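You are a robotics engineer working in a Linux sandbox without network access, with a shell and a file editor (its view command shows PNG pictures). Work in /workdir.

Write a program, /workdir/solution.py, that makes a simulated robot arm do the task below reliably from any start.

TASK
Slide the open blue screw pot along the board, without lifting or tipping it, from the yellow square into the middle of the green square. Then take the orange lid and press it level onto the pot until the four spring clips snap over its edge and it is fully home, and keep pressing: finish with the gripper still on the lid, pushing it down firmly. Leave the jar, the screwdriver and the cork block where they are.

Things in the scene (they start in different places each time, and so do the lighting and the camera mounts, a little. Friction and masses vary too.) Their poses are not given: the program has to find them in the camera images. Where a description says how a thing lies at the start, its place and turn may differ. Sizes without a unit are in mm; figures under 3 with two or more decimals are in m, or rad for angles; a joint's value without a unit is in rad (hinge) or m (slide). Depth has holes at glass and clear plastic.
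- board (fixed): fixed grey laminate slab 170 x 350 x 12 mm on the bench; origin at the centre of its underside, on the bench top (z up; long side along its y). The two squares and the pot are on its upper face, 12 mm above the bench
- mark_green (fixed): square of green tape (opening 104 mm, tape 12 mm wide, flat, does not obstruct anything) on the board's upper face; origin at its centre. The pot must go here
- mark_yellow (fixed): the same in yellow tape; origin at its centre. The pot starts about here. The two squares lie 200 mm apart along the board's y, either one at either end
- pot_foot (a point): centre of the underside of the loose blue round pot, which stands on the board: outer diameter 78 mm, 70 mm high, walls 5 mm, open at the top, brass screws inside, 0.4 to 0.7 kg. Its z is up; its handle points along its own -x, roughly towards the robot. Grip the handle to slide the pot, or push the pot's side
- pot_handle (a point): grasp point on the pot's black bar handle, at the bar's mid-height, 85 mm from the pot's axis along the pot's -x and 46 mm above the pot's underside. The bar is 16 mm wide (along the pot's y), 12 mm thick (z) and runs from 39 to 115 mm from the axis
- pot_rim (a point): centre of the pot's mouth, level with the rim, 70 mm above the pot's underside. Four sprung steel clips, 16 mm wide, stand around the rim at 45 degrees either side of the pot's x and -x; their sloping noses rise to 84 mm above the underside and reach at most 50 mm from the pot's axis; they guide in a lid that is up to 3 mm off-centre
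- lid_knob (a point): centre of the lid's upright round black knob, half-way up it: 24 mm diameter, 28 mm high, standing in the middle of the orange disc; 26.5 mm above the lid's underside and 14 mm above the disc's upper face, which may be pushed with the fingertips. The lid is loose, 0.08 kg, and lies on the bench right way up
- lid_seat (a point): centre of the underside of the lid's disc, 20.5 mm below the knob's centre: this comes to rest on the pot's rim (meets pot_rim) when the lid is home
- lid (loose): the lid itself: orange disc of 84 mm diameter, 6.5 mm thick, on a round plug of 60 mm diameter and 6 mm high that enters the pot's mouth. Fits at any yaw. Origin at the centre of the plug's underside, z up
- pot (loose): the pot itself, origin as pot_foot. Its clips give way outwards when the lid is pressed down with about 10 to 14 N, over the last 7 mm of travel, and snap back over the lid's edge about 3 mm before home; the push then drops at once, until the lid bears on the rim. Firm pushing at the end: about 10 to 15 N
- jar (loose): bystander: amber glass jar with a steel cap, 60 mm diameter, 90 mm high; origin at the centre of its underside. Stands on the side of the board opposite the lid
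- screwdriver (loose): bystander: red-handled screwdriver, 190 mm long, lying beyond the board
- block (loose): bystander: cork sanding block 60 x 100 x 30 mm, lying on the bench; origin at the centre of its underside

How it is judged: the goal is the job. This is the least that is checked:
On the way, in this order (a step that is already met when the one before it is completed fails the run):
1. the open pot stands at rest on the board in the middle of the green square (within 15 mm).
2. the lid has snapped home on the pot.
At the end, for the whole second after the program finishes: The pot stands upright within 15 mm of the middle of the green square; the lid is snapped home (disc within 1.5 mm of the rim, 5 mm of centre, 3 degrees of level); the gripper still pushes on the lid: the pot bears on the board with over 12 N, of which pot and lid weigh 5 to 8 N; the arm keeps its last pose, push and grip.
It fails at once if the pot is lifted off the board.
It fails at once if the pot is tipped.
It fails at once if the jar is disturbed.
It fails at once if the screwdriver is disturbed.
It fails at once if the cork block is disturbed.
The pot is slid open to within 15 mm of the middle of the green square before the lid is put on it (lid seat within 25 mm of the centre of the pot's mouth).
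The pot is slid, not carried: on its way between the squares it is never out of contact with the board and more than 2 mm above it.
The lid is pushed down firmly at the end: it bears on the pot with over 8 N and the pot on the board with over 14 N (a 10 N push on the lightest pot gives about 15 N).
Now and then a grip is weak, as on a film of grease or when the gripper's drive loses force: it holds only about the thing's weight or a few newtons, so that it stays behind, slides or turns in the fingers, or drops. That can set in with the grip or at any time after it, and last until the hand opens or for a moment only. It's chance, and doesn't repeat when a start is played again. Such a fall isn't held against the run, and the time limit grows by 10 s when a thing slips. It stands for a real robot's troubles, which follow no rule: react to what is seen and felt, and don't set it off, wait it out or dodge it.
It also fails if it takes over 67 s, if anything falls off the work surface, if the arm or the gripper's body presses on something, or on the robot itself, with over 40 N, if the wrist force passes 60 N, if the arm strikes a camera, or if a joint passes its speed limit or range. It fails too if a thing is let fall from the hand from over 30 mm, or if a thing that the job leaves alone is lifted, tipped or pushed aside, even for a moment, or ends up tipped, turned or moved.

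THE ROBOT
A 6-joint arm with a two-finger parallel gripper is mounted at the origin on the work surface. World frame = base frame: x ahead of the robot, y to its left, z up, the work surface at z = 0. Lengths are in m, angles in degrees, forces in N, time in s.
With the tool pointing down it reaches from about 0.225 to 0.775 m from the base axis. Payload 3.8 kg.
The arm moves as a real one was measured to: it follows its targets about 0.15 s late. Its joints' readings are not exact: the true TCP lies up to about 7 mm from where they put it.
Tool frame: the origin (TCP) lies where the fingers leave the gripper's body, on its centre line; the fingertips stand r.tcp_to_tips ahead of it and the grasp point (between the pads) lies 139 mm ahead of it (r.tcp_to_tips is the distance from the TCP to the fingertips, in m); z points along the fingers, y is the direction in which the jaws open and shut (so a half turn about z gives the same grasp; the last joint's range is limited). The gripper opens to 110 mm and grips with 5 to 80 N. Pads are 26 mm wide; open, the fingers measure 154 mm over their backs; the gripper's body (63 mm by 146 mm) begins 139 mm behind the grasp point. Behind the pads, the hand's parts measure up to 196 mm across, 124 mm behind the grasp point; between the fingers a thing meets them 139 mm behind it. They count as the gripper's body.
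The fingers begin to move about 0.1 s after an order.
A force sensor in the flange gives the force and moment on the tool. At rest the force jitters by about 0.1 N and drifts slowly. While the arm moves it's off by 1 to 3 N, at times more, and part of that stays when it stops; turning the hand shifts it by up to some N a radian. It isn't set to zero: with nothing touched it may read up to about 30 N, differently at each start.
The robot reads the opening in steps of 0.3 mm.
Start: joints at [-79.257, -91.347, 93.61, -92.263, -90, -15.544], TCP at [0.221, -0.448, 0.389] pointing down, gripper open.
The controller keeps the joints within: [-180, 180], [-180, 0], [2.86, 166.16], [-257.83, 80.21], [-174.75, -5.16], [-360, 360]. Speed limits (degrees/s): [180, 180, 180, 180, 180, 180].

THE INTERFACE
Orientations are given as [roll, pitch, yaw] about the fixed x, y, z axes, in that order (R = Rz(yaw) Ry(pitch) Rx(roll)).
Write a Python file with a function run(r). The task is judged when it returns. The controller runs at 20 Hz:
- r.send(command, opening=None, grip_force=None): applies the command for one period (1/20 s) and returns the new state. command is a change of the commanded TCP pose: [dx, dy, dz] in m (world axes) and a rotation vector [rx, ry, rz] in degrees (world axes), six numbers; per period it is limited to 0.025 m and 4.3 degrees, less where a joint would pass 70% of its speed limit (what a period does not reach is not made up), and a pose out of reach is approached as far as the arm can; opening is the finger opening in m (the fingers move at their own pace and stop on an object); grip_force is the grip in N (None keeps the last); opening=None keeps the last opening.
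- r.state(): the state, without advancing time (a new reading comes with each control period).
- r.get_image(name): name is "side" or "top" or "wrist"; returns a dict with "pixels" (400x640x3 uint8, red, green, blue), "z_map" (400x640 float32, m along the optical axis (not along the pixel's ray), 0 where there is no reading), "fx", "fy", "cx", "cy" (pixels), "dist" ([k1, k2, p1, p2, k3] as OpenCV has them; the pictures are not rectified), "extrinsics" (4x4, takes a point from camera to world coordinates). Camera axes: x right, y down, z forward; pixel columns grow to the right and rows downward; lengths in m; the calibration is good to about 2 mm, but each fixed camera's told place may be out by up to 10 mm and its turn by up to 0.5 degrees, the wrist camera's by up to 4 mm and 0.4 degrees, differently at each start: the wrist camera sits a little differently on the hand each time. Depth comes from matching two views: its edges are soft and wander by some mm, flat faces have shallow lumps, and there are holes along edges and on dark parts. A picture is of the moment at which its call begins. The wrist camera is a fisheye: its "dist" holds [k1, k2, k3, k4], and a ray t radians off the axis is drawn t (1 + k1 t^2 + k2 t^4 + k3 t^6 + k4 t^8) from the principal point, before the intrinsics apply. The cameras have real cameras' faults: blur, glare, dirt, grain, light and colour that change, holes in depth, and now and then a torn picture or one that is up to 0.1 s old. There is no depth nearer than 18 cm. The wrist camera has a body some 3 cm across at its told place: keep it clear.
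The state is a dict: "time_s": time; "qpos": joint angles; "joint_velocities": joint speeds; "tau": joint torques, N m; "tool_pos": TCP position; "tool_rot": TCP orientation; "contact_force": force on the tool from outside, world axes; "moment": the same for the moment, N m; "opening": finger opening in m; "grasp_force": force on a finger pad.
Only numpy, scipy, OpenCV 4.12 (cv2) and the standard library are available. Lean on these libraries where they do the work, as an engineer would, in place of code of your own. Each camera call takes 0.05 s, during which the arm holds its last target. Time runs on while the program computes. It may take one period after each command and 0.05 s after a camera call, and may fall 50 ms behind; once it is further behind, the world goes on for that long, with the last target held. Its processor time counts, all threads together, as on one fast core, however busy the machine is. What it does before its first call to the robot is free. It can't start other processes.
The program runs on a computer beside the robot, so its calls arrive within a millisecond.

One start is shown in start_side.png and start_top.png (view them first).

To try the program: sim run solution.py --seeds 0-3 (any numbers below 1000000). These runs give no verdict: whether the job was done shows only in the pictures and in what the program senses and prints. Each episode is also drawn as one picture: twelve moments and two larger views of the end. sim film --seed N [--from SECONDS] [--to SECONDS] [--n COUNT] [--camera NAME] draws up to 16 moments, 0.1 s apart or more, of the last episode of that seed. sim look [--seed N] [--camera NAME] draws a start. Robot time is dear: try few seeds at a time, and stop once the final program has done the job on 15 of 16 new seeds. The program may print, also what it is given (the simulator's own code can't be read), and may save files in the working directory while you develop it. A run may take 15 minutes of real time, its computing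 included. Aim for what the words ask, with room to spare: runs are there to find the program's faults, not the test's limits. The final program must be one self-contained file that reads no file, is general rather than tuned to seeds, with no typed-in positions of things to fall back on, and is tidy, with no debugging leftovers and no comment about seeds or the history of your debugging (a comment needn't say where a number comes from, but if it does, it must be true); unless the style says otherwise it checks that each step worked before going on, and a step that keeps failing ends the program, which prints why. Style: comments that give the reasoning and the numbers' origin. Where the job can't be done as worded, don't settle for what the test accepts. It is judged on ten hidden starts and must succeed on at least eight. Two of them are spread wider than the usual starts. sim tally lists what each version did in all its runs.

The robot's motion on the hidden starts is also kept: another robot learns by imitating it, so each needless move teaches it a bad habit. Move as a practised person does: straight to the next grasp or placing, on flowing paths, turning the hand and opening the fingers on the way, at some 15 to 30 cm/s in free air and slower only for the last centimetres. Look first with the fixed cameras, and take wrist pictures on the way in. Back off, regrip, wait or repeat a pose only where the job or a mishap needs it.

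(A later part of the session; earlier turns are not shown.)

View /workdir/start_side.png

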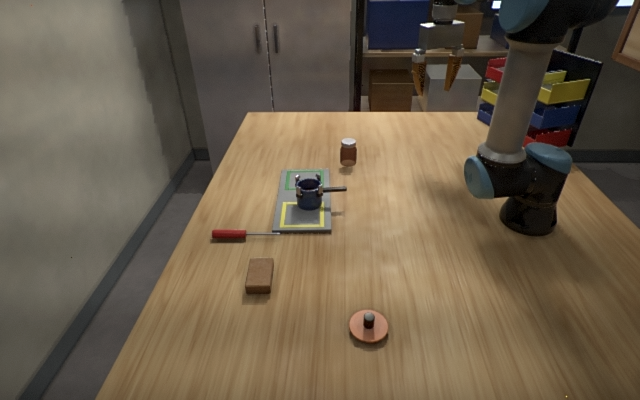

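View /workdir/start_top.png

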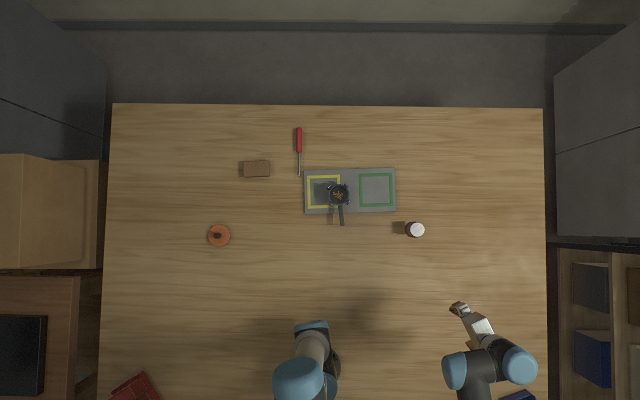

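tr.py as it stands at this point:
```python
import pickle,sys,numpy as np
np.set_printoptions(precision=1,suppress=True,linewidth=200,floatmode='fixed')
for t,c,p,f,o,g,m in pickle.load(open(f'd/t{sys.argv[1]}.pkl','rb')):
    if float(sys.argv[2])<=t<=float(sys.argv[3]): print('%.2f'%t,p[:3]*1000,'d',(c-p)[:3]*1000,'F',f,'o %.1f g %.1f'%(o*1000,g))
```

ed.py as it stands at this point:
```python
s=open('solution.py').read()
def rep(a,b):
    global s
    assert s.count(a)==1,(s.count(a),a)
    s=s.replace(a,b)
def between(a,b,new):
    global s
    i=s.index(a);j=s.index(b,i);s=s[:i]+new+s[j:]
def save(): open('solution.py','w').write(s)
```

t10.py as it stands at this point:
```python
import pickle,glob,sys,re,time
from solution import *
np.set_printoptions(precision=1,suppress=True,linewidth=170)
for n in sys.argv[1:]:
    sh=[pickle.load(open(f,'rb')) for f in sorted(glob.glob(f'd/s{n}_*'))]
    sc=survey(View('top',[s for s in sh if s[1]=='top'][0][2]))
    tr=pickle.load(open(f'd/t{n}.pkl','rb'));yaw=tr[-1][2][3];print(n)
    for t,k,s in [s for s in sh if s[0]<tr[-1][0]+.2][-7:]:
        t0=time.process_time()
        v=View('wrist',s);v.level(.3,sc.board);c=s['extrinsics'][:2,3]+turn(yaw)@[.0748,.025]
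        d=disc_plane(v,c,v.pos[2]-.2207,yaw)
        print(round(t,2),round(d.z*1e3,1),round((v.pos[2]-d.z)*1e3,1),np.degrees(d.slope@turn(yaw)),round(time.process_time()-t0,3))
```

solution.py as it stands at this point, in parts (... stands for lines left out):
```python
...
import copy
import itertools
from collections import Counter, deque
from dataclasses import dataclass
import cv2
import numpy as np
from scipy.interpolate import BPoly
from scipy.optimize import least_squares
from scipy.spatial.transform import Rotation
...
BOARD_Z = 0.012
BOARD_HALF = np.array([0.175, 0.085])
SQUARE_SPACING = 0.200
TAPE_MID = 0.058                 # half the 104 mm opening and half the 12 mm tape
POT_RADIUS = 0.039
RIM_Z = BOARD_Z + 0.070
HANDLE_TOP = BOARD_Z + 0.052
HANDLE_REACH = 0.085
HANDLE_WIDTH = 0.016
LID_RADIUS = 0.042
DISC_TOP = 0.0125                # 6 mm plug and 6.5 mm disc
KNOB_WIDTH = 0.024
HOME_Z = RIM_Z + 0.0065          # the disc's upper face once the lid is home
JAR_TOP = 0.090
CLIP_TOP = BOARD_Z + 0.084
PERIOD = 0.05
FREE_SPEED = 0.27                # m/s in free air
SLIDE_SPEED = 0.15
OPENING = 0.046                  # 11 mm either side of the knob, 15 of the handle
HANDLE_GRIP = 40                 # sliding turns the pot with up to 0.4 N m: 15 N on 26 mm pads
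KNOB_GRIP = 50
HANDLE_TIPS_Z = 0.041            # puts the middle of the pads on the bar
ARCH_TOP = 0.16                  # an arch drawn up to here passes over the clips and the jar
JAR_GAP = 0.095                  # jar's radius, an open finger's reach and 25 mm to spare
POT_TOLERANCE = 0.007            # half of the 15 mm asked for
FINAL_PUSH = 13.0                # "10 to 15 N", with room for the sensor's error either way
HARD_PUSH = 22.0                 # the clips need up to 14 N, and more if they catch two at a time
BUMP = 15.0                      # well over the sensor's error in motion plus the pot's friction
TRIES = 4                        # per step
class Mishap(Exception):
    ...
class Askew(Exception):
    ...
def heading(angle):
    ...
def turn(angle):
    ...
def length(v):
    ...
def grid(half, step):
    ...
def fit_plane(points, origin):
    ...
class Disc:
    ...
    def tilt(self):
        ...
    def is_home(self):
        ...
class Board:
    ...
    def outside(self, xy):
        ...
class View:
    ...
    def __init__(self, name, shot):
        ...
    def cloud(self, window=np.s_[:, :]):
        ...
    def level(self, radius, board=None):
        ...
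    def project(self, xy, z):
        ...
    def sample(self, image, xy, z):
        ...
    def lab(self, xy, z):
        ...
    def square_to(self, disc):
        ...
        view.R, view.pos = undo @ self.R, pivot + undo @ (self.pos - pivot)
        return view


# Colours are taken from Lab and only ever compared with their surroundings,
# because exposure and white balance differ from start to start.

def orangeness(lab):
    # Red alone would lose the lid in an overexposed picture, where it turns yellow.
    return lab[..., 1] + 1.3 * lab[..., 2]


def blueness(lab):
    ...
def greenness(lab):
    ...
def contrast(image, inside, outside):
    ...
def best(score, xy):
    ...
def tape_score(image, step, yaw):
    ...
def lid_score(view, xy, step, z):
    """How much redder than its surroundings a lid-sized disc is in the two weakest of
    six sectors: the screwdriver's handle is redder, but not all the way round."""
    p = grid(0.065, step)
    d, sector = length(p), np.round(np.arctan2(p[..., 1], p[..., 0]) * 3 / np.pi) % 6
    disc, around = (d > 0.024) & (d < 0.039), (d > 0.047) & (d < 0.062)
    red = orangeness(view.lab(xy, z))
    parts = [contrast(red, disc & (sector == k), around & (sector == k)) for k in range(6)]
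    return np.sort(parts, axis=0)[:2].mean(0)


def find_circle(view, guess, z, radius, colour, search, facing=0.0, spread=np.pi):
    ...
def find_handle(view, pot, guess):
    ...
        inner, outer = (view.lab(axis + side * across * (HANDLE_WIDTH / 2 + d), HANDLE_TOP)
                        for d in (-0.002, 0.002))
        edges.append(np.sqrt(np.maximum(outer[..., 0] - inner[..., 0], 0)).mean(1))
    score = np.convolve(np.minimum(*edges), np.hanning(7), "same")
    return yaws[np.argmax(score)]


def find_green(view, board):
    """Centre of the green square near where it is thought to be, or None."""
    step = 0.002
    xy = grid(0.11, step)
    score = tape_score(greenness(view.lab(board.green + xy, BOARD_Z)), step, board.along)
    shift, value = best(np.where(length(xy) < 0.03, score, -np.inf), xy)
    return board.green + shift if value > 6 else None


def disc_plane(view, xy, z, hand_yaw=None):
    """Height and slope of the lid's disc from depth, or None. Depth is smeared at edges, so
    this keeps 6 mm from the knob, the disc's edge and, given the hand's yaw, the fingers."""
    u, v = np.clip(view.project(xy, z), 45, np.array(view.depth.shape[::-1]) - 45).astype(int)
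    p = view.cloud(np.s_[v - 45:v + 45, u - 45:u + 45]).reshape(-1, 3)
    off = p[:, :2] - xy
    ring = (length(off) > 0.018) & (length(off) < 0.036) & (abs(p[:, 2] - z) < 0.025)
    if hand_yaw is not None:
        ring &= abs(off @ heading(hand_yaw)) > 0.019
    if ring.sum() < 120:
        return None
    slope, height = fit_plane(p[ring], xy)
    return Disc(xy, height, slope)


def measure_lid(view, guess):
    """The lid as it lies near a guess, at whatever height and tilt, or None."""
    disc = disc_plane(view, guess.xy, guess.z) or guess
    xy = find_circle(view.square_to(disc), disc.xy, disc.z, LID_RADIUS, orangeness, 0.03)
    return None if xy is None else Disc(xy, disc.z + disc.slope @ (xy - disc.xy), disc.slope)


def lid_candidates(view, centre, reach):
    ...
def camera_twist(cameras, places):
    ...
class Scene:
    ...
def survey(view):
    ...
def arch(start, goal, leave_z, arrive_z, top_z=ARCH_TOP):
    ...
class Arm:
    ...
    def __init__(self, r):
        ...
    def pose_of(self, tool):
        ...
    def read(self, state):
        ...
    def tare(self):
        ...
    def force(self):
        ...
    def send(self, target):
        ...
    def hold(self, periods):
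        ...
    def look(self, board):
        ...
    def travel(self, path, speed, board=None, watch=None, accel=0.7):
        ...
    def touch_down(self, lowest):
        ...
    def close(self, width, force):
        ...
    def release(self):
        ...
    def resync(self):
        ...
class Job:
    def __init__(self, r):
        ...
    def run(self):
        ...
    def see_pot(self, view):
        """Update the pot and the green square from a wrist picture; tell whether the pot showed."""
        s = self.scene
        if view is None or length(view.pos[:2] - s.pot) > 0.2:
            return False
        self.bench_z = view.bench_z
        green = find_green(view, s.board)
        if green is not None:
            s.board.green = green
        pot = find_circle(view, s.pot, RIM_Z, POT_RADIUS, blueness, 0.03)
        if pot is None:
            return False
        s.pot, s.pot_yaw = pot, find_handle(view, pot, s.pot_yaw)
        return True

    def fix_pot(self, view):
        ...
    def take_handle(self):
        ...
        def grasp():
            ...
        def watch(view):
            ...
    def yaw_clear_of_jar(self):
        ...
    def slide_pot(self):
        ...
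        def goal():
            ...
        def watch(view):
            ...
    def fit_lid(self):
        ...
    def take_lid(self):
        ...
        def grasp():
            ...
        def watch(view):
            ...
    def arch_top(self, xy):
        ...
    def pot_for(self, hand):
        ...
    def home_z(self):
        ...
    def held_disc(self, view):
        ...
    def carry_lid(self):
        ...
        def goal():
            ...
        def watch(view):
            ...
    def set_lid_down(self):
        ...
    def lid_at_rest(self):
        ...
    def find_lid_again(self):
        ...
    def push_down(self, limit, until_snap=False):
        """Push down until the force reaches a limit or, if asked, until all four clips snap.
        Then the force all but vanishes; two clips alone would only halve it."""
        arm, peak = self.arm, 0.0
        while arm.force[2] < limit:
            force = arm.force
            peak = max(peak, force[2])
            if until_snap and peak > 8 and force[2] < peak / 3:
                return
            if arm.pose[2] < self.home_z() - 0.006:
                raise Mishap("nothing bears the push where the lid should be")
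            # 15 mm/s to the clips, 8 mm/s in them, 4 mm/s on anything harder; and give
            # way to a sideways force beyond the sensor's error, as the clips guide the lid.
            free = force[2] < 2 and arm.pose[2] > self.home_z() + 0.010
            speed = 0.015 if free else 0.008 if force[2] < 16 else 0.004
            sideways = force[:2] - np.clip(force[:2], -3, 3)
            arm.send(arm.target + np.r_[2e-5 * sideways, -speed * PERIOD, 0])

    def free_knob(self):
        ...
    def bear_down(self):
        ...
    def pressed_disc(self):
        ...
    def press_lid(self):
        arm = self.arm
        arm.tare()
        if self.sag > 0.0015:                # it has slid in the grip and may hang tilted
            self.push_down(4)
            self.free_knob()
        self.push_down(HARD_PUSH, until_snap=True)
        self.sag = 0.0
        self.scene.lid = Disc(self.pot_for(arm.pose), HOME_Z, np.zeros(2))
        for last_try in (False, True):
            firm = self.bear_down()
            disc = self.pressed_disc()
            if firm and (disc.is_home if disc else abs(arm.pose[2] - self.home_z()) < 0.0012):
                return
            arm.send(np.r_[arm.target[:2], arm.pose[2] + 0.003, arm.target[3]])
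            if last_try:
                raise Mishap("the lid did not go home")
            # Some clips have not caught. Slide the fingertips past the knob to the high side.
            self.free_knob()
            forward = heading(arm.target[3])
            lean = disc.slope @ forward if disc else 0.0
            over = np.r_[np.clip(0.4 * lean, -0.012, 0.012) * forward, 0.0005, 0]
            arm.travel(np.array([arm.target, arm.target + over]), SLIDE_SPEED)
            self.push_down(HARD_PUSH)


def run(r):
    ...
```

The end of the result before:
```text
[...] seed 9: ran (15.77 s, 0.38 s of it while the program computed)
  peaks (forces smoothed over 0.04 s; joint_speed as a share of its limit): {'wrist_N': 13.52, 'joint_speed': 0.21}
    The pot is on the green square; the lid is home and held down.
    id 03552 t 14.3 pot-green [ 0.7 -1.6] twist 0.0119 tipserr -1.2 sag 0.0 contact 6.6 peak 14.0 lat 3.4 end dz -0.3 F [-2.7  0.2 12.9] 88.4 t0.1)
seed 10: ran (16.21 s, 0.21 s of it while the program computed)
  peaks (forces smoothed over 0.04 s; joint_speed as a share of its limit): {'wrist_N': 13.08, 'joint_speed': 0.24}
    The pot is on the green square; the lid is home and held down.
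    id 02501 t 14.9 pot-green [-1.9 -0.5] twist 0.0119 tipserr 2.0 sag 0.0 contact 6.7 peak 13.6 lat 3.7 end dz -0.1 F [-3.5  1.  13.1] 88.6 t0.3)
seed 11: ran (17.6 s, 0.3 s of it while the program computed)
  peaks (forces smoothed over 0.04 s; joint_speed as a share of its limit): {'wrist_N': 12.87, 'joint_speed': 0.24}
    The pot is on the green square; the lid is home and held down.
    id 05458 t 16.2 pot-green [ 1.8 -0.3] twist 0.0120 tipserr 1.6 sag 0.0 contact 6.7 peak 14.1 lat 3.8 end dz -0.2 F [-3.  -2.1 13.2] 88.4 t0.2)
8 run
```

```bash
cd /workdir; python3 tr.py 01973 10.6 15 | awk 'NR%2'; cat > st.py <<'E'
import pickle,glob,sys,numpy as np
for f in sorted(glob.glob('d/l*.txt')):
    n=f[3:8]
    if len(sys.argv)>1 and n not in sys.argv: continue
    L=open(f).read().split('\n');T=pickle.load(open(f'd/t{n}.pkl','rb'))
    tt=lambda k:float(next(l for l in L if k in l).split()[0])
    a,b=tt('close'),tt('> take_lid');S=[t for t in T if a<=t[0]<=b];F=np.array([t[3] for t in S]);F=F-np.mean([t[3] for t in T if a-.4<t[0]<a-.15],0)
    c=lambda k:(sum(k in l and 'None' not in l for l in L),sum(k in l and 'None' in l for l in L))
    P=np.array([t[2][:3] for t in T]);v=np.linalg.norm(np.diff(P,axis=0),axis=1)/np.diff([t[0] for t in T])
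    print(n,'slide Fz %.1f..%.1f Fxy %.1f dz %.2f'%(F[:,2].min(),F[:,2].max(),np.hypot(F[:,0],F[:,1]).max(),1e3*np.ptp([t[2][2] for t in S])),'g min %.0f'%min(t[5] for t in S[:-5]),'pot',c('blueness'),'lid',c('orangeness'),'plane',c('disc_plane'),'green',c('find_green'),'vmax %.2f'%v.max())
E
python3 st.py
```

```text
10.60 [ 507.6 -133.0  122.0] d [-0.5  1.2 -8.6] F [-0.1 -0.0 -1.1] o 21.3 g 15.3
10.70 [ 507.2 -132.1  116.1] d [-0.2  0.3 -7.0] F [-0.5 -0.0 -0.8] o 21.3 g 15.3
10.85 [ 507.0 -131.8  109.9] d [-0.0 -0.0 -3.5] F [ 0.0  0.2 -0.4] o 21.3 g 15.3
10.95 [ 506.9 -131.8  107.4] d [ 0.0 -0.1 -2.2] F [ 0.6  0.0 -0.5] o 21.3 g 15.3
11.05 [ 506.9 -131.8  105.7] d [ 0.1 -0.0 -2.0] F [ 0.4  0.2 -0.3] o 21.3 g 15.3
11.15 [ 506.9 -131.8  104.3] d [ 0.1 -0.0 -2.0] F [ 0.2 -0.3 -0.1] o 21.3 g 15.3
11.25 [ 506.9 -131.8  102.7] d [ 0.1 -0.1 -2.0] F [-0.0 -0.3 -0.0] o 21.3 g 15.3
11.35 [ 506.9 -131.8  101.2] d [ 0.1 -0.0 -2.0] F [ 0.6 -0.7 -0.0] o 21.3 g 15.3
11.45 [ 506.9 -131.8   99.7] d [ 0.0 -0.0 -1.7] F [ 0.7 -0.7 -0.2] o 21.3 g 15.3
11.55 [ 506.9 -131.8   98.5] d [ 0.1 -0.1 -1.2] F [ 0.7 -0.6  0.4] o 21.3 g 15.3
11.65 [ 507.0 -131.7   97.7] d [-0.0 -0.2 -1.2] F [0.0 1.1 2.7] o 21.3 g 15.4
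11.75 [ 507.0 -131.7   96.9] d [-0.1 -0.1 -1.2] F [0.4 0.4 3.2] o 21.3 g 15.4
11.85 [ 507.1 -131.8   96.2] d [-0.1 -0.1 -1.3] F [-0.3  0.9  4.7] o 21.3 g 15.6
11.95 [ 507.2 -131.8   95.5] d [-0.2 -0.0 -1.5] F [-0.2  0.8  6.5] o 21.3 g 15.6
12.05 [ 507.3 -131.9   94.9] d [-0.3  0.1 -1.6] F [-0.2  0.6  7.9] o 21.3 g 15.6
12.15 [ 507.4 -131.9   94.2] d [-0.4  0.1 -1.7] F [-0.0  0.5  9.1] o 21.6 g 15.5
12.25 [ 507.5 -132.0   93.5] d [-0.5  0.1 -1.8] F [ 0.3  0.7 10.8] o 21.6 g 15.6
12.35 [ 507.6 -132.0   92.8] d [-0.6  0.2 -1.9] F [-0.4  0.7 12.1] o 21.6 g 15.7
12.45 [ 507.4 -132.0   91.8] d [-0.4  0.1 -1.7] F [-0.8  0.4  9.8] o 21.6 g 15.5
12.55 [ 507.5 -132.0   91.1] d [-0.5  0.2 -1.9] F [-1.2  1.5 11.8] o 21.6 g 15.8
12.65 [ 507.6 -132.0   90.5] d [-0.6  0.2 -2.0] F [-1.0  2.6 14.2] o 21.6 g 15.9
12.75 [ 507.4 -132.0   89.5] d [-0.5  0.1 -1.8] F [0.2 1.1 9.5] o 21.6 g 15.3
12.85 [ 507.5 -132.0   88.8] d [-0.6  0.1 -1.9] F [-0.9  2.2 13.3] o 21.6 g 16.2
12.95 [ 507.7 -132.0   88.2] d [-0.7  0.1 -2.2] F [-1.9  3.1 17.4] o 22.0 g 16.3
13.05 [ 507.8 -132.0   87.7] d [-0.8  0.2 -2.1] F [-2.5  3.7 21.0] o 22.3 g 16.4
13.15 [ 508.0 -132.0   87.4] d [-1.0  0.2 -1.8] F [-2.8  4.2 23.5] o 22.6 g 16.4
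13.25 [ 508.0 -132.0   87.4] d [-1.0  0.2 -1.3] F [-2.5  3.9 23.2] o 22.6 g 15.7
13.35 [ 508.0 -132.0   87.5] d [-1.0  0.2 -1.0] F [-1.8  3.5 21.2] o 22.6 g 14.9
13.45 [ 507.9 -132.0   87.8] d [-0.9  0.1 -1.0] F [-1.3  3.1 19.5] o 22.6 g 14.5
13.55 [ 507.9 -132.0   88.0] d [-0.9  0.1 -0.9] F [-0.9  2.7 17.5] o 22.3 g 14.5
13.65 [ 507.9 -132.0   88.2] d [-0.9  0.2 -1.0] F [-0.6  2.4 16.4] o 22.3 g 14.8
13.75 [ 507.8 -132.0   88.3] d [-0.8  0.2 -1.0] F [-0.5  2.5 15.1] o 22.0 g 15.0
13.85 [ 507.8 -131.9   88.4] d [-0.8  0.1 -1.0] F [-0.1  2.2 14.5] o 22.0 g 15.1
13.95 [ 507.8 -131.9   88.4] d [-0.8  0.1 -1.0] F [-0.3  2.0 14.1] o 22.0 g 15.2
14.05 [ 507.7 -131.9   88.5] d [-0.8  0.1 -1.0] F [ 0.2  2.1 13.7] o 22.0 g 15.2
14.15 [ 507.7 -131.9   88.5] d [-0.8  0.1 -1.0] F [-0.0  2.0 13.5] o 22.0 g 15.3
14.25 [ 507.7 -131.9   88.5] d [-0.7  0.1 -1.0] F [ 0.2  1.9 13.4] o 22.0 g 15.3
14.35 [ 507.7 -131.9   88.5] d [-0.7  0.1 -0.9] F [ 0.2  1.7 13.2] o 22.0 g 15.3
00234 slide Fz -1.2..0.9 Fxy 4.0 dz 0.10 g min 40 pot (22, 0) lid (20, 0) plane (21, 0) green (22, 0) vmax 0.29
00286 slide Fz -3.3..0.5 Fxy 3.4 dz 0.10 g min 40 pot (18, 0) lid (25, 0) plane (26, 0) green (18, 0) vmax 0.28
00916 slide Fz -1.0..2.4 Fxy 3.1 dz 0.16 g min 40 pot (19, 0) lid (22, 0) plane (23, 0) green (19, 0) vmax 0.29
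01411 slide Fz -0.6..1.0 Fxy 2.4 dz 0.12 g min 40 pot (17, 0) lid (20, 0) plane (21, 0) green (17, 0) vmax 0.28
01973 slide Fz -1.3..1.5 Fxy 2.8 dz 0.11 g min 40 pot (19, 0) lid (18, 0) plane (19, 0) green (19, 0) vmax 0.28
02501 slide Fz -2.1..0.3 Fxy 3.2 dz 0.17 g min 40 pot (21, 0) lid (19, 0) plane (20, 0) green (21, 0) vmax 0.31
03330 slide Fz -1.4..1.3 Fxy 3.5 dz 0.07 g min 40 pot (21, 0) lid (21, 0) plane (22, 0) green (21, 0) vmax 0.28
03428 slide Fz -1.4..0.2 Fxy 2.8 dz 0.09 g min 40 pot (21, 0) lid (20, 0) plane (21, 0) green (21, 0) vmax 0.30
03552 slide Fz -2.2..0.2 Fxy 3.6 dz 0.10 g min 40 pot (20, 0) lid (21, 0) plane (22, 0) green (20, 0) vmax 0.29
03781 slide Fz -1.8..0.7 Fxy 4.1 dz 0.07 g min 40 pot (22, 0) lid (15, 3) plane (19, 0) green (22, 0) vmax 0.28
05458 slide Fz -1.9..1.0 Fxy 3.6 dz 0.19 g min 40 pot (22, 0) lid (24, 0) plane (25, 0) green (22, 0) vmax 0.28
08505 slide Fz -1.7..0.8 Fxy 4.0 dz 0.11 g min 40 pot (22, 0) lid (17, 0) plane (18, 0) green (22, 0) vmax 0.29
```

```bash
cd /workdir; python3 - <<'E'
from ed import *
rep("self.home_z() - 0.006","self.home_z() - 0.008")
rep("abs(arm.pose[2] - self.home_z()) < 0.0012)","arm.pose[2] < self.home_z() + 0.0012)")
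save()
E
cat > f_drop.py <<'E'
_n=[0]
def FAULT(o,g):
    j=_J[0]
    if j is None or not any('> carry_lid' in l for l in _L): return o,g
    D={'08505':.2,'01411':.11,'03428':.06,'01973':.02,'00234':.004,'03552':.085}['%05d'%_id[0]]
    if _n[0]==0 and length(j.arm.pose[:2]-j.scene.pot)<D+.02*(D>.01): _n[0]=1; LOG('FAULT')
    if 0<_n[0]<7: _n[0]+=1; return 0.03,g
    return o,g
_id=[0];_run2=run
def run(r):
    _id[0]=abs(r.state()['contact_force'][0]*1000);_run2(r)
E
rm d/s0*; cat solution.py wrap.py f_drop.py > dbg.py; sim run dbg.py --seeds 4-9 | grep -v -e printed: 
```

```text
seed 4: ran (18.21 s, 0.36 s of it while the program computed)
  peaks (forces smoothed over 0.04 s; joint_speed as a share of its limit): {'wrist_N': 12.87, 'joint_speed': 0.23}
    the lid slipped out of the fingers; trying again
    The pot is on the green square; the lid is home and held down.
    id 08505 t 16.8 pot-green [0.4 0.7] twist 0.0088 tipserr 3.0 sag 0.0 contact 6.8 peak 13.8 lat 4.1 end dz 0.5 F [-3.9  0.8 13.2] 88.2 t0.5)
seed 5: ran (17.96 s, 0.81 s of it while the program computed)
  peaks (forces smoothed over 0.04 s; joint_speed as a share of its limit): {'wrist_N': 10.04, 'joint_speed': 0.23}
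    the lid slipped out of the fingers; trying again
    Giving up: the lid cannot be found lying knob up.
    id 01411 IndexError('list index out of range')
seed 6: ran (21.08 s, 0.53 s of it while the program computed)
  peaks (forces smoothed over 0.04 s; joint_speed as a share of its limit): {'wrist_N': 25.02, 'joint_speed': 0.2}
    the hand bumped into something; trying again
    The pot is on the green square; the lid is home and held down.
    id 03428 t 19.6 pot-green [ 0.8 -0.8] twist 0.0108 tipserr -3.6 sag 0.0 contact 14.6 peak 24.5 lat 5.8 end dz -1.5 F [-0.1  0.6 12.9] 88.4 t0.6)
seed 7: ran (38.39 s, 0.39 s of it while the program computed)
  peaks (forces smoothed over 0.04 s; joint_speed as a share of its limit): {'wrist_N': 26.11, 'joint_speed': 0.25}
    the lid did not go home; trying again
    the lid did not sit well in the fingers; trying again
    The pot is on the green square; the lid is home and held down.
    id 01973 t 37.0 pot-green [0.2 0.7] twist 0.0093 tipserr -0.5 sag 0.0 contact 14.8 peak 24.2 lat 4.1 end dz -2.0 F [-0.7  0.8 13.2] 88.3 t0.3)
seed 8: ran (16.77 s, 0.23 s of it while the program computed)
  peaks (forces smoothed over 0.04 s; joint_speed as a share of its limit): {'wrist_N': 25.01, 'joint_speed': 0.22}
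    The pot is on the green square; the lid is home and held down.
    id 00234 t 15.4 pot-green [-0.6 -1.1] twist 0.0167 tipserr -1.3 sag 0.0 contact 13.9 peak 24.8 lat 5.0 end dz 7.9 F [ 1.  -1.  13.1] 88.3 t0.6)
seed 9: ran (27.82 s, 0.42 s of it while the program computed)
  peaks (forces smoothed over 0.04 s; joint_speed as a share of its limit): {'wrist_N': 41.47, 'joint_speed': 0.21}
    the hand bumped into something; trying again
    the lid did not sit well in the fingers; trying again
    The pot is on the green square; the lid is home and held down.
    id 03552 t 26.4 pot-green [ 0.7 -1.7] twist 0.0120 tipserr -1.3 sag 0.0 contact 11.1 peak 13.7 lat 3.7 end dz -0.5 F [-3.4 -0.2 12.9] 88.5 t0.3)
seed 4 drawn, picture: /workdir/pics/film_45_4.png
seed 5 drawn, picture: /workdir/pics/film_45_5.png
seed 6 drawn, picture: /workdir/pics/film_45_6.png
seed 7 drawn, picture: /workdir/pics/film_45_7.png
seed 8 drawn, picture: /workdir/pics/film_45_8.png
seed 9 drawn, picture: /workdir/pics/film_45_9.png
6 run
```

```bash
cd /workdir; for n in 01411 03428 01973 00234 03552; do echo == $n; sed -n '/FAULT/,$p' d/l$n.txt | grep -v find_green | cut -c1-150| head -75; done; sim film --seed 5 --from 9.5 --to 17 --n 12 --camera wrist;  sim film --seed 9 --from 10 --to 14 --n 12 --camera side
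```

View /workdir/pics/film_45_5.png

```text
== 01411
10.17 FAULT
10.27 disc_plane D([552.8 142.8] z142.6 t0.7)
10.27 find_circle [551.8 141.8] orangeness
10.47 disc_plane None
10.47 find_circle None orangeness
10.67 disc_plane None
10.67 find_circle None orangeness
11.27 > find_lid_again
11.37 lid_candidates D([469.2  -4. ] z53.5 t0.0) D([493.2   8. ] z96.0 t0.0) D([449.2  -8. ] z24.5 t0.0) D([441.2  -8. ] z12.5 t0.0)
11.37 disc_plane D([491.5 398.7] z0.1 t0.2)
11.37 find_circle None orangeness
11.37 disc_plane None
11.37 find_circle None orangeness
11.37 disc_plane None
11.37 find_circle None orangeness
11.37 disc_plane None
11.37 find_circle None orangeness
11.37 disc_plane None
11.42 find_circle None orangeness
12.88 lid_candidates D([444.7 -98.3] z24.5 t0.0) D([ 448.7 -102.3] z53.5 t0.0) D([456.7 -90.3] z96.0 t0.0) D([444.7 -94.3] z12.5 t0.0)
12.88 disc_plane D([491.5 398.7] z-0.1 t0.4)
12.88 find_circle None orangeness
12.88 disc_plane D([444.7 -98.3] z0.7 t0.3)
12.88 find_circle None orangeness
12.88 disc_plane None
12.88 find_circle None orangeness
12.88 disc_plane None
12.88 find_circle None orangeness
12.88 disc_plane D([444.7 -94.3] z0.2 t0.4)
12.88 find_circle None orangeness
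13.18 lid_candidates D([444.4 -94.3] z24.5 t0.0) D([444.4 -94.3] z12.5 t0.0) D([ 448.4 -106.3] z53.5 t0.0) D([456.4 -90.3] z96.0 t0.0)
13.18 disc_plane D([491.5 398.7] z0.0 t0.2)
13.18 find_circle None orangeness
13.18 disc_plane D([444.4 -94.3] z0.6 t0.4)
13.18 find_circle None orangeness
13.18 disc_plane D([444.4 -94.3] z0.0 t0.9)
13.18 find_circle None orangeness
13.18 disc_plane None
13.18 find_circle None orangeness
13.18 disc_plane None
13.22 find_circle None orangeness
13.45 lid_candidates D([564.3 277.7] z24.5 t0.0) D([-107.7   85.7] z96.0 t0.0) D([556.3 281.7] z12.5 t0.0) D([556.3 273.7] z53.5 t0.0)
15.36 lid_candidates D([555.6 275.1] z12.5 t0.0) D([559.6 275.1] z24.5 t0.0) D([555.6 279.1] z53.5 t0.0) D([543.6 -16.9] z96.0 t0.0)
15.36 disc_plane D([491.5 398.7] z0.1 t0.3)
15.36 find_circle None orangeness
15.36 disc_plane D([555.6 275.1] z42.4 t37.9)
15.36 find_circle [559.2 281.7] orangeness
15.56 disc_plane D([559.2 281.7] z37.0 t37.0)
15.56 find_circle [558.  280.7] orangeness
16.16 lid_candidates D([557.4 274.3] z12.5 t0.0) D([557.4 274.3] z24.5 t0.0) D([557.4 278.3] z53.5 t0.0) D([557.4 282.3] z96.0 t0.0)
16.16 disc_plane D([491.5 398.7] z-0.1 t0.3)
16.16 find_circle None orangeness
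16.16 disc_plane D([557.4 274.3] z42.9 t38.9)
16.16 find_circle [558.9 282.1] orangeness
16.36 disc_plane D([558.9 282.1] z36.4 t37.6)
16.36 find_circle [558.5 280.3] orangeness
== 03428
12.36 FAULT
12.51 disc_plane D([685.  23.] z137.1 t0.2)
12.51 find_circle [684.5  21.1] orangeness
12.71 disc_plane None
12.71 find_circle [696.8  54.2] orangeness
12.91 disc_plane D([693.4  61.1] z90.9 t18.9)
12.91 find_circle [689.4  50.6] orangeness
13.51 > find_lid_again
13.56 lid_candidates D([670.3  52.9] z53.5 t0.0) D([690.3  48.9] z96.0 t0.0) D([662.3  52.9] z24.5 t0.0) D([658.3  52.9] z12.5 t0.0)
13.56 disc_plane None
13.56 find_circle None orangeness
13.61 disc_plane None
13.61 find_circle None orangeness
13.61 disc_plane D([690.3  48.9] z95.7 t19.2)
13.61 find_circle [692.8  52.6] orangeness
13.81 disc_plane D([692.8  52.6] z94.5 t18.9)
13.81 find_circle [692.3  52. ] orangeness
13.81 find_lid_again None
13.81 > take_lid
14.01 disc_plane D([692.3  52. ] z94.7 t18.9)
14.01 find_circle [692.6  52.2] orangeness
15.36 touch_down 0.1036
15.76 close True
15.76 take_lid None
15.76 > carry_lid
15.96 disc_plane D([693.9  57.6] z92.3 t5.7)
15.96 find_circle [691.5  54.2] orangeness
16.26 carry_lid None
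16.26 > press_lid
16.26 > push_down
18.66 push_down None
18.66 > bear_down
19.56 bear_down True
19.56 > pressed_disc
19.61 disc_plane D([695.7  62.5] z88.4 t0.6)
19.61 pressed_disc D([695.7  62.5] z88.4 t0.6)
19.61 press_lid None
== 01973
10.32 FAULT
10.52 disc_plane D([ 509.1 -136.7] z125.1 t0.2)
10.52 find_circle [ 507.8 -133.5] orangeness
10.72 disc_plane D([ 507.3 -131.9] z94.7 t11.4)
10.72 find_circle [ 512.4 -131.2] orangeness
10.97 carry_lid None
10.97 > press_lid
10.97 > push_down
11.22 push_down None
11.22 > free_knob
11.47 free_knob None
11.47 > push_down
13.52 push_down None
13.52 > bear_down
14.92 bear_down True
14.92 > pressed_disc
14.97 disc_plane D([ 508.  -131.9] z90.8 t10.9)
15.02 disc_plane D([ 508.  -131.9] z90.8 t11.0)
15.07 disc_plane D([ 508.  -131.9] z91.0 t11.1)
15.07 pressed_disc D([ 508.  -131.9] z90.9 t11.0)
15.12 > free_knob
15.37 free_knob None
15.77 > push_down
16.77 push_down None
16.77 > bear_down
18.17 bear_down True
18.17 > pressed_disc
18.22 disc_plane D([ 518.6 -127.6] z91.0 t9.2)
18.27 disc_plane D([ 518.6 -127.6] z91.0 t9.4)
18.32 disc_plane D([ 518.6 -127.6] z91.2 t9.3)
18.32 pressed_disc D([ 518.6 -127.6] z91.1 t9.3)
18.87 > find_lid_again
18.98 lid_candidates D([ 526.1 -127. ] z96.0 t0.0) D([ 514.1 -139. ] z53.5 t0.0) D([ 506.1 -147. ] z24.5 t0.0) D([ 358.1 -155. ] z12.5 t0.0)
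18.98 disc_plane D([ 505.7 -128.6] z90.2 t10.0)
18.98 find_circle [ 525.1 -126.2] orangeness
19.18 disc_plane D([ 525.1 -126.2] z93.5 t9.6)
19.18 find_circle [ 524.9 -126.7] orangeness
19.18 find_lid_again None
19.18 > take_lid
19.38 disc_plane D([ 524.9 -126.7] z93.8 t10.3)
19.38 find_circle [ 525.1 -127.2] orangeness
19.57 disc_plane D([ 525.1 -127.2] z94.4 t11.1)
19.57 find_circle [ 525.4 -127.4] orangeness
20.73 touch_down 0.0965
21.12 close True
21.12 take_lid None
21.12 > carry_lid
21.32 disc_plane D([ 522.5 -127.3] z94.9 t10.0)
21.32 find_circle [ 522.1 -124.6] orangeness
21.52 disc_plane D([ 522.4 -127.8] z115.5 t8.3)
21.52 > set_lid_down
25.88 touch_down 0.0193
25.88 set_lid_down None
26.38 > find_lid_again
26.43 lid_candidates D([ 595.  -393.2] z24.5 t0.0) D([ 591.  -397.2] z12.5 t0.0) D([ 603.  -385.2] z53.5 t0.0) D([ 531.  -289.2] z96.0 t0.0)
26.43 disc_plane D([ 591.  -401.5] z12.4 t0.1)
26.43 find_circle [ 591.8 -397.3] orangeness
26.62 disc_plane D([ 591.8 -397.3] z12.5 t0.1)
26.62 find_circle [ 591.8 -397.1] orangeness
26.62 find_lid_again None
26.62 > take_lid
26.82 disc_plane D([ 591.8 -397.1] z12.4 t0.2)
26.82 find_circle [ 592. -397.] orangeness
27.57 touch_down 0.0147
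27.98 close True
27.98 take_lid None
27.98 > carry_lid
28.18 disc_plane D([ 591.7 -396.8] z13.8 t0.2)
28.18 find_circle [ 590.1 -393.7] orangeness
28.38 disc_plane D([ 591.9 -397.4] z33.3 t0.1)
28.38 find_circle [ 590.4 -394.3] orangeness
28.57 disc_plane D([ 589.6 -389. ] z75.7 t0.2)
28.57 find_circle [ 588.1 -386. ] orangeness
28.77 disc_plane D([ 578.6 -353.5] z111.5 t1.1)
28.77 find_circle [ 577.  -350.5] orangeness
== 00234
13.18 FAULT
13.32 disc_plane D([620.8 221.2] z116.7 t1.0)
13.32 find_circle [621.8 220.6] orangeness
13.47 carry_lid None
13.47 > press_lid
13.47 > push_down
14.62 push_down None
14.62 > bear_down
15.43 bear_down True
15.43 > pressed_disc
15.47 disc_plane D([621.6 222.5] z88.3 t0.6)
15.47 pressed_disc D([621.6 222.5] z88.3 t0.6)
15.47 press_lid None
== 03552
11.17 FAULT
11.37 disc_plane D([512.9 -24.7] z134.7 t0.4)
11.37 find_circle [512.7 -24.9] orangeness
11.57 disc_plane None
11.57 find_circle [518.5  13.8] orangeness
11.77 disc_plane D([514.1  21.4] z91.7 t24.4)
11.77 find_circle [513.8  11.1] orangeness
12.37 > find_lid_again
12.42 lid_candidates D([520.6  12.3] z96.0 t0.0) D([504.6   8.3] z53.5 t0.0) D([492.6   4.3] z24.5 t0.0) D([488.6   4.3] z12.5 t0.0)
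12.42 disc_plane None
12.42 find_circle None orangeness
12.42 disc_plane D([520.6  12.3] z98.6 t31.1)
12.42 find_circle [516.9  16.5] orangeness
12.62 disc_plane D([516.9  16.5] z94.5 t25.4)
12.62 find_circle [517.  14.] orangeness
12.62 find_lid_again None
12.62 > take_lid
14.07 touch_down 0.1056
14.47 close True
14.47 take_lid None
14.47 > carry_lid
14.62 > set_lid_down
18.92 touch_down 0.0327
18.92 set_lid_down None
19.42 > find_lid_again
19.47 lid_candidates D([ 500.6 -402.3] z12.5 t0.0) D([ 500.6 -402.3] z24.5 t0.0) D([ 468.6 -402.3] z96.0 t0.0) D([ 452.6 -406.3] z53.5 t0.0)
19.47 disc_plane D([ 500.7 -394.3] z12.9 t1.3)
19.47 find_circle [ 501.3 -400.8] orangeness
19.67 disc_plane D([ 501.3 -400.8] z12.4 t0.2)
19.67 find_circle [ 499.2 -402.1] orangeness
19.67 find_lid_again None
19.67 > take_lid
19.87 disc_plane D([ 499.2 -402.1] z12.5 t0.2)
19.87 find_circle [ 499.4 -402.2] orangeness
20.07 disc_plane D([ 499.4 -402.2] z12.5 t0.4)
20.07 find_circle [ 499.3 -402. ] orangeness
20.87 touch_down 0.0148
21.27 close True
21.27 take_lid None
21.27 > carry_lid
21.47 disc_plane D([ 499.1 -401.8] z14.0 t0.3)
21.47 find_circle [ 499.  -401.4] orangeness
21.67 disc_plane D([ 499.2 -401.8] z24.2 t0.3)
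21.67 find_circle [ 499.1 -401.4] orangeness
21.87 disc_plane D([ 500.  -388.5] z74.3 t0.3)
21.87 find_circle [ 499.5 -388.1] orangeness
22.07 disc_plane D([ 501.7 -346.7] z104.4 t0.9)
22.07 find_circle [ 501.3 -346.5] orangeness
22.27 disc_plane D([ 503.6 -296. ] z122.6 t0.8)
22.27 find_circle [ 503.4 -295.6] orangeness
22.47 disc_plane D([ 505.6 -243.1] z132.9 t0.3)
22.47 find_circle [ 505.1 -243.1] orangeness
22.67 disc_plane D([ 507.5 -189.6] z139.3 t0.3)
22.67 find_circle [ 507.1 -189.9] orangeness
22.87 disc_plane D([ 509.4 -135.6] z143.1 t0.9)
22.87 find_circle [ 508.8 -135.8] orangeness
23.07 disc_plane D([511.3 -81.6] z143.4 t1.0)
23.07 find_circle [510.7 -81.7] orangeness
23.27 disc_plane D([512.8 -38.6] z141.1 t1.2)
23.27 find_circle [512.2 -38.9] orangeness
23.47 disc_plane D([514.2   7.4] z132.6 t0.7)
23.47 find_circle [513.6   6.7] orangeness
23.67 disc_plane D([514.4  21.2] z118.4 t1.0)
23.67 find_circle [513.8  20.4] orangeness
23.87 disc_plane D([514.4  22.5] z108.7 t0.5)
23.87 find_circle [513.9  21.6] orangeness
23.92 carry_lid None
23.92 > press_lid
23.92 > push_down
25.47 push_down None
25.47 > bear_down
26.37 bear_down True
26.37 > pressed_disc
26.42 disc_plane D([514.9  22.7] z89.2 t1.9)
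26.47 disc_plane D([514.9  22.7] z88.5 t0.3)
picture: /workdir/pics/part_0_5.png
picture: /workdir/pics/part_1_9.png
```

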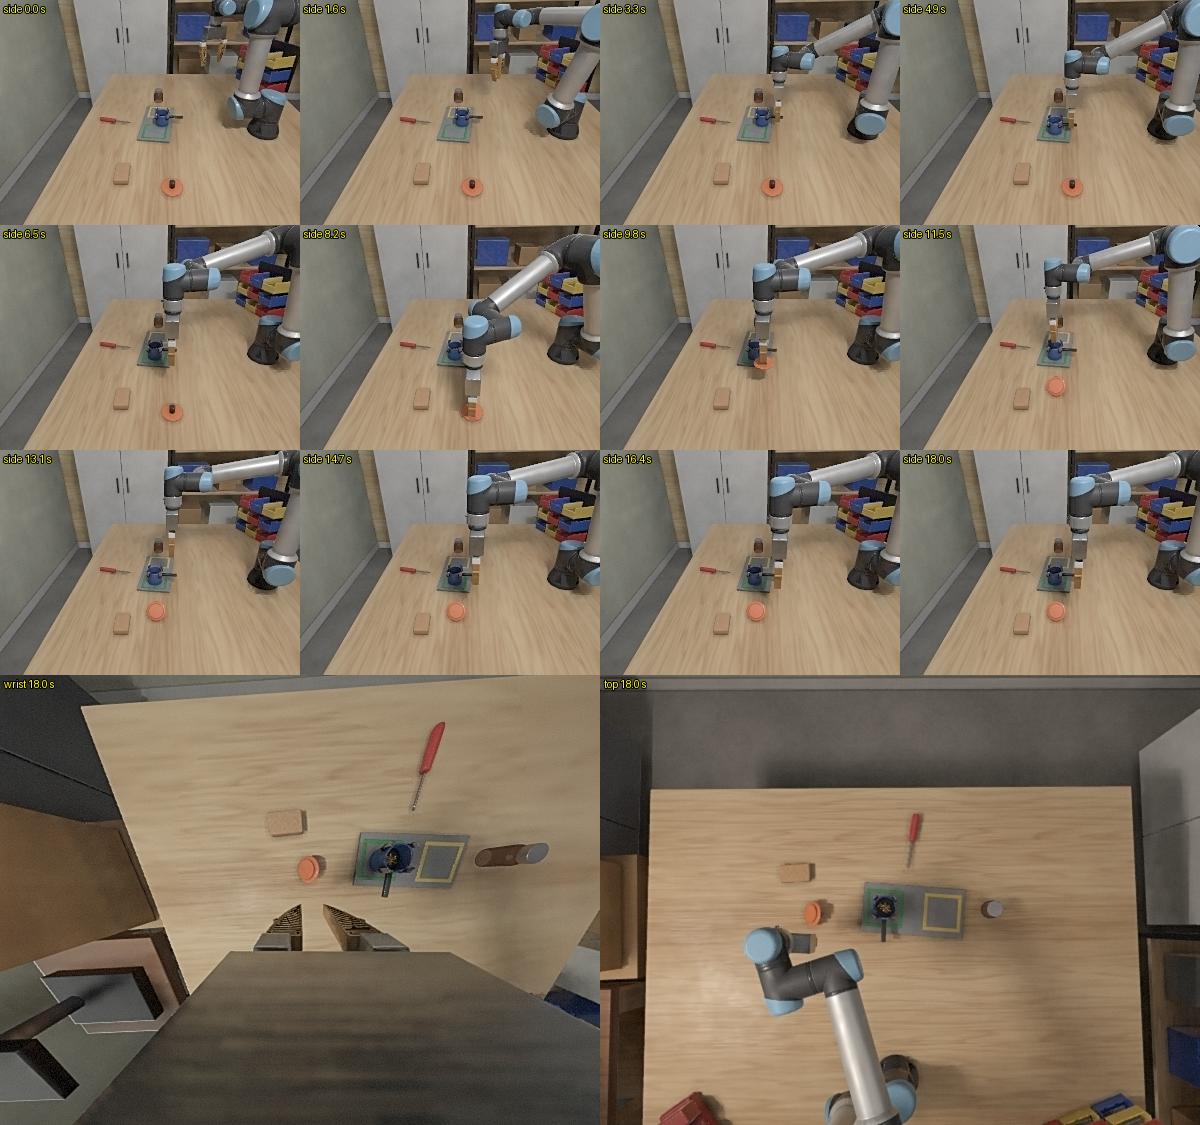

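```bash
cd /workdir; python3 tr.py 00286 9.4 10.4; python3 tr.py 03552 11.1 12.3; sed -n '/def carry_lid/,/def lid_at_rest/p' solution.py
```

```text
9.44 [ 645.2 -279.9   15.2] d [-0.0  0.1 -0.1] F [ 0.4 -0.4  0.4] o 22.6 g 4.6
9.49 [ 645.2 -279.8   15.2] d [-0.0  0.0  1.8] F [ 0.5 -0.5 -0.1] o 22.6 g 4.6
9.54 [ 645.1 -279.8   15.5] d [ 0.1 -0.0  5.0] F [ 0.2 -0.7 -1.4] o 22.6 g 4.5
9.59 [ 644.9 -279.7   16.8] d [ 0.2 -0.1 12.5] F [ 0.2 -0.3 -1.8] o 22.6 g 4.6
9.69 [ 645.1 -279.8   24.1] d [-0.0 -0.2 17.9] F [ 0.8 -0.4 -1.5] o 22.3 g 4.6
9.74 [ 644.9 -279.7   29.1] d [ 0.0 -0.3 23.5] F [ 0.7 -0.2 -3.5] o 22.0 g 4.6
9.79 [ 644.8 -279.7   36.6] d [-0.8  3.1 34.6] F [ 0.2 -1.0 -3.0] o 21.0 g 4.6
9.89 [ 644.7 -278.3   58.0] d [-3.2 11.1 31.4] F [ 0.9 -1.5 -0.0] o 4.3 g 0.0
9.94 [ 643.8 -275.7   67.9] d [-2.3  8.5 21.4] F [-0.2 -1.2 -1.5] o 1.6 g 0.0
9.99 [ 643.2 -272.5   77.4] d [-1.7  5.2 12.0] F [-0.4  1.2  2.8] o 0.7 g 0.0
10.04 [ 642.8 -270.2   83.5] d [-1.3  2.9  5.9] F [-0.0  1.1  1.9] o 0.3 g 0.0
10.09 [ 642.4 -268.8   86.6] d [-0.8  1.5  2.8] F [ 0.7 -0.0  0.4] o 0.3 g 0.0
10.14 [ 642.0 -268.1   88.1] d [-0.5  0.8  1.3] F [ 0.3  0.1 -0.5] o 0.3 g 0.0
10.19 [ 641.8 -267.7   88.8] d [-0.3  0.4  0.6] F [ 0.1 -0.3 -0.5] o 0.3 g 0.0
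10.24 [ 641.7 -267.5   89.1] d [ 0.1 -0.2 -0.3] F [ 0.2 -0.5 -0.4] o 0.3 g 0.0
10.29 [ 641.6 -267.4   89.3] d [ 0.2 -0.3 -0.5] F [ 0.2 -0.3 -0.9] o 0.3 g 0.0
10.34 [ 641.6 -267.4   89.3] d [ 0.2 -0.3 -0.6] F [ 0.2 -0.2 -0.5] o 9.5 g 0.0
10.39 [ 641.6 -267.3   89.4] d [ 0.3 -0.4 -0.6] F [ 0.3 -0.1 -0.6] o 26.6 g 0.0
11.12 [511.5 -74.2 145.3] d [ 0.8 42.8 -2.4] F [-1.0 -0.4  0.5] o 21.6 g 12.2
11.22 [512.2 -47.0 143.9] d [ 0.6 32.1 -3.0] F [ 0.1  0.2 -1.5] o 21.6 g 12.2
11.27 [512.6 -36.1 143.0] d [ 0.6 31.0 -3.9] F [ 0.0 -0.1 -0.5] o 21.6 g 12.2
11.32 [513.0 -24.7 141.7] d [ 0.7 32.6 -5.7] F [ 0.1 -0.3  0.3] o 26.6 g 0.0
11.42 [513.6  -3.8 138.2] d [ 0.4 21.7 -6.5] F [0.1 0.0 0.3] o 29.5 g 0.0
11.47 [513.8   3.9 136.2] d [ 0.3 18.0 -8.5] F [ 0.4 -0.7  1.5] o 29.8 g 0.0
11.52 [514.1  10.9 133.5] d [  0.1  11.4 -12.3] F [ 0.2 -0.3  1.0] o 29.8 g 0.0
11.62 [514.1  19.0 126.0] d [ 0.0  3.3 -9.7] F [-1.2  0.2 -0.7] o 29.8 g 0.0
11.67 [514.2  20.6 122.6] d [ 0.0  1.6 -8.9] F [-1.0  0.5 -0.4] o 29.8 g 0.0
11.72 [514.2  21.4 119.3] d [ 0.0  0.8 -8.5] F [-0.3 -1.5  0.4] o 21.0 g 1.1
11.82 [515.7  20.8 115.8] d [-1.5  1.5 -5.9] F [-4.8 -6.1 39.0] o 3.9 g 46.8
11.87 [516.3  20.6 115.2] d [-0.6  0.2  0.7] F [-5.8 -7.5 44.4] o 3.6 g 48.3
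11.92 [516.5  20.3 115.5] d [-0.7  0.5  0.4] F [-4.6 -6.7 32.7] o 3.3 g 45.0
11.97 [516.7  20.1 116.3] d [-1.0  0.7 -0.5] F [-2.8 -5.4 25.6] o 2.0 g 41.9
12.02 [516.8  20.0 116.8] d [-1.0  0.7 -1.0] F [-2.7 -4.3 21.9] o 1.3 g 40.4
12.07 [516.8  20.0 117.1] d [-1.0  0.8 -1.3] F [-3.0 -4.1 20.5] o 1.3 g 39.3
12.12 [516.8  20.0 117.3] d [-1.1  0.8 -1.5] F [-2.9 -3.6 19.8] o 1.0 g 38.6
12.17 [516.8  20.0 117.3] d [-1.0  0.8 -1.5] F [-2.9 -3.8 19.6] o 1.0 g 38.2
12.22 [516.8  19.9 117.4] d [-1.1  0.8 -1.6] F [-2.4 -3.7 19.4] o 1.0 g 38.1
12.27 [516.8  19.9 117.4] d [-1.1  0.8 -1.6] F [-2.5 -3.6 19.5] o 1.0 g 38.0
    def carry_lid(self):
        """Bring the lid over the pot, a little above the clips, watching how it sits in the hand."""
        arm, s = self.arm, self.scene
        yaw = arm.target[3]
        offsets, sags, tilts = [], [0.0], [0.0]

        def goal():
            offset = np.median(offsets[-3:], axis=0) if offsets else 0
            return np.r_[self.pot_for(arm.pose) - offset, self.home_z() + 0.015 + self.sag, yaw]

        def watch(view):
            if arm.state["opening"] < KNOB_WIDTH / 2:
                raise Mishap("the lid slipped out of the fingers")
            if view is None:
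                return None
            disc, tips_z = self.held_disc(view)
            if disc:
                sags.append(tips_z - disc.z)
                tilts.append(disc.tilt)
                self.sag = max(min(sags[-2:]), 0.0)
                if min(tilts[-2:]) > 6 or self.sag > 0.015:
                    raise Askew
            xy = find_circle(view, view.hand[:2], disc.z if disc else tips_z - self.sag,
                             LID_RADIUS, orangeness, 0.015, yaw + np.pi, 1.25)
            if xy is not None:
                offsets.append(xy - view.hand[:2])
            return goal()

        try:
            arm.travel(arch(arm.target, goal(), arm.target[2] + 0.035, CLIP_TOP + 0.03),
                       FREE_SPEED, s.board, watch)
            if not offsets:
                raise Askew
        except Askew:
            self.set_lid_down()
            raise Mishap("the lid did not sit well in the fingers") from None

    def set_lid_down(self):
        """Put a badly held lid back where it first lay, to take a fresh grip."""
        arm = self.arm
        spot = np.r_[self.lid_spot, DISC_TOP + self.sag + self.bench_z + 0.02, arm.target[3]]
        arm.travel(arch(arm.target, spot, CLIP_TOP + 0.03, 0.07, self.arch_top(self.lid_spot) + self.sag), 0.15)
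        arm.touch_down(self.bench_z)
        self.scene.lid = Disc(self.lid_spot, DISC_TOP, np.zeros(2))

    def lid_at_rest(self):
```

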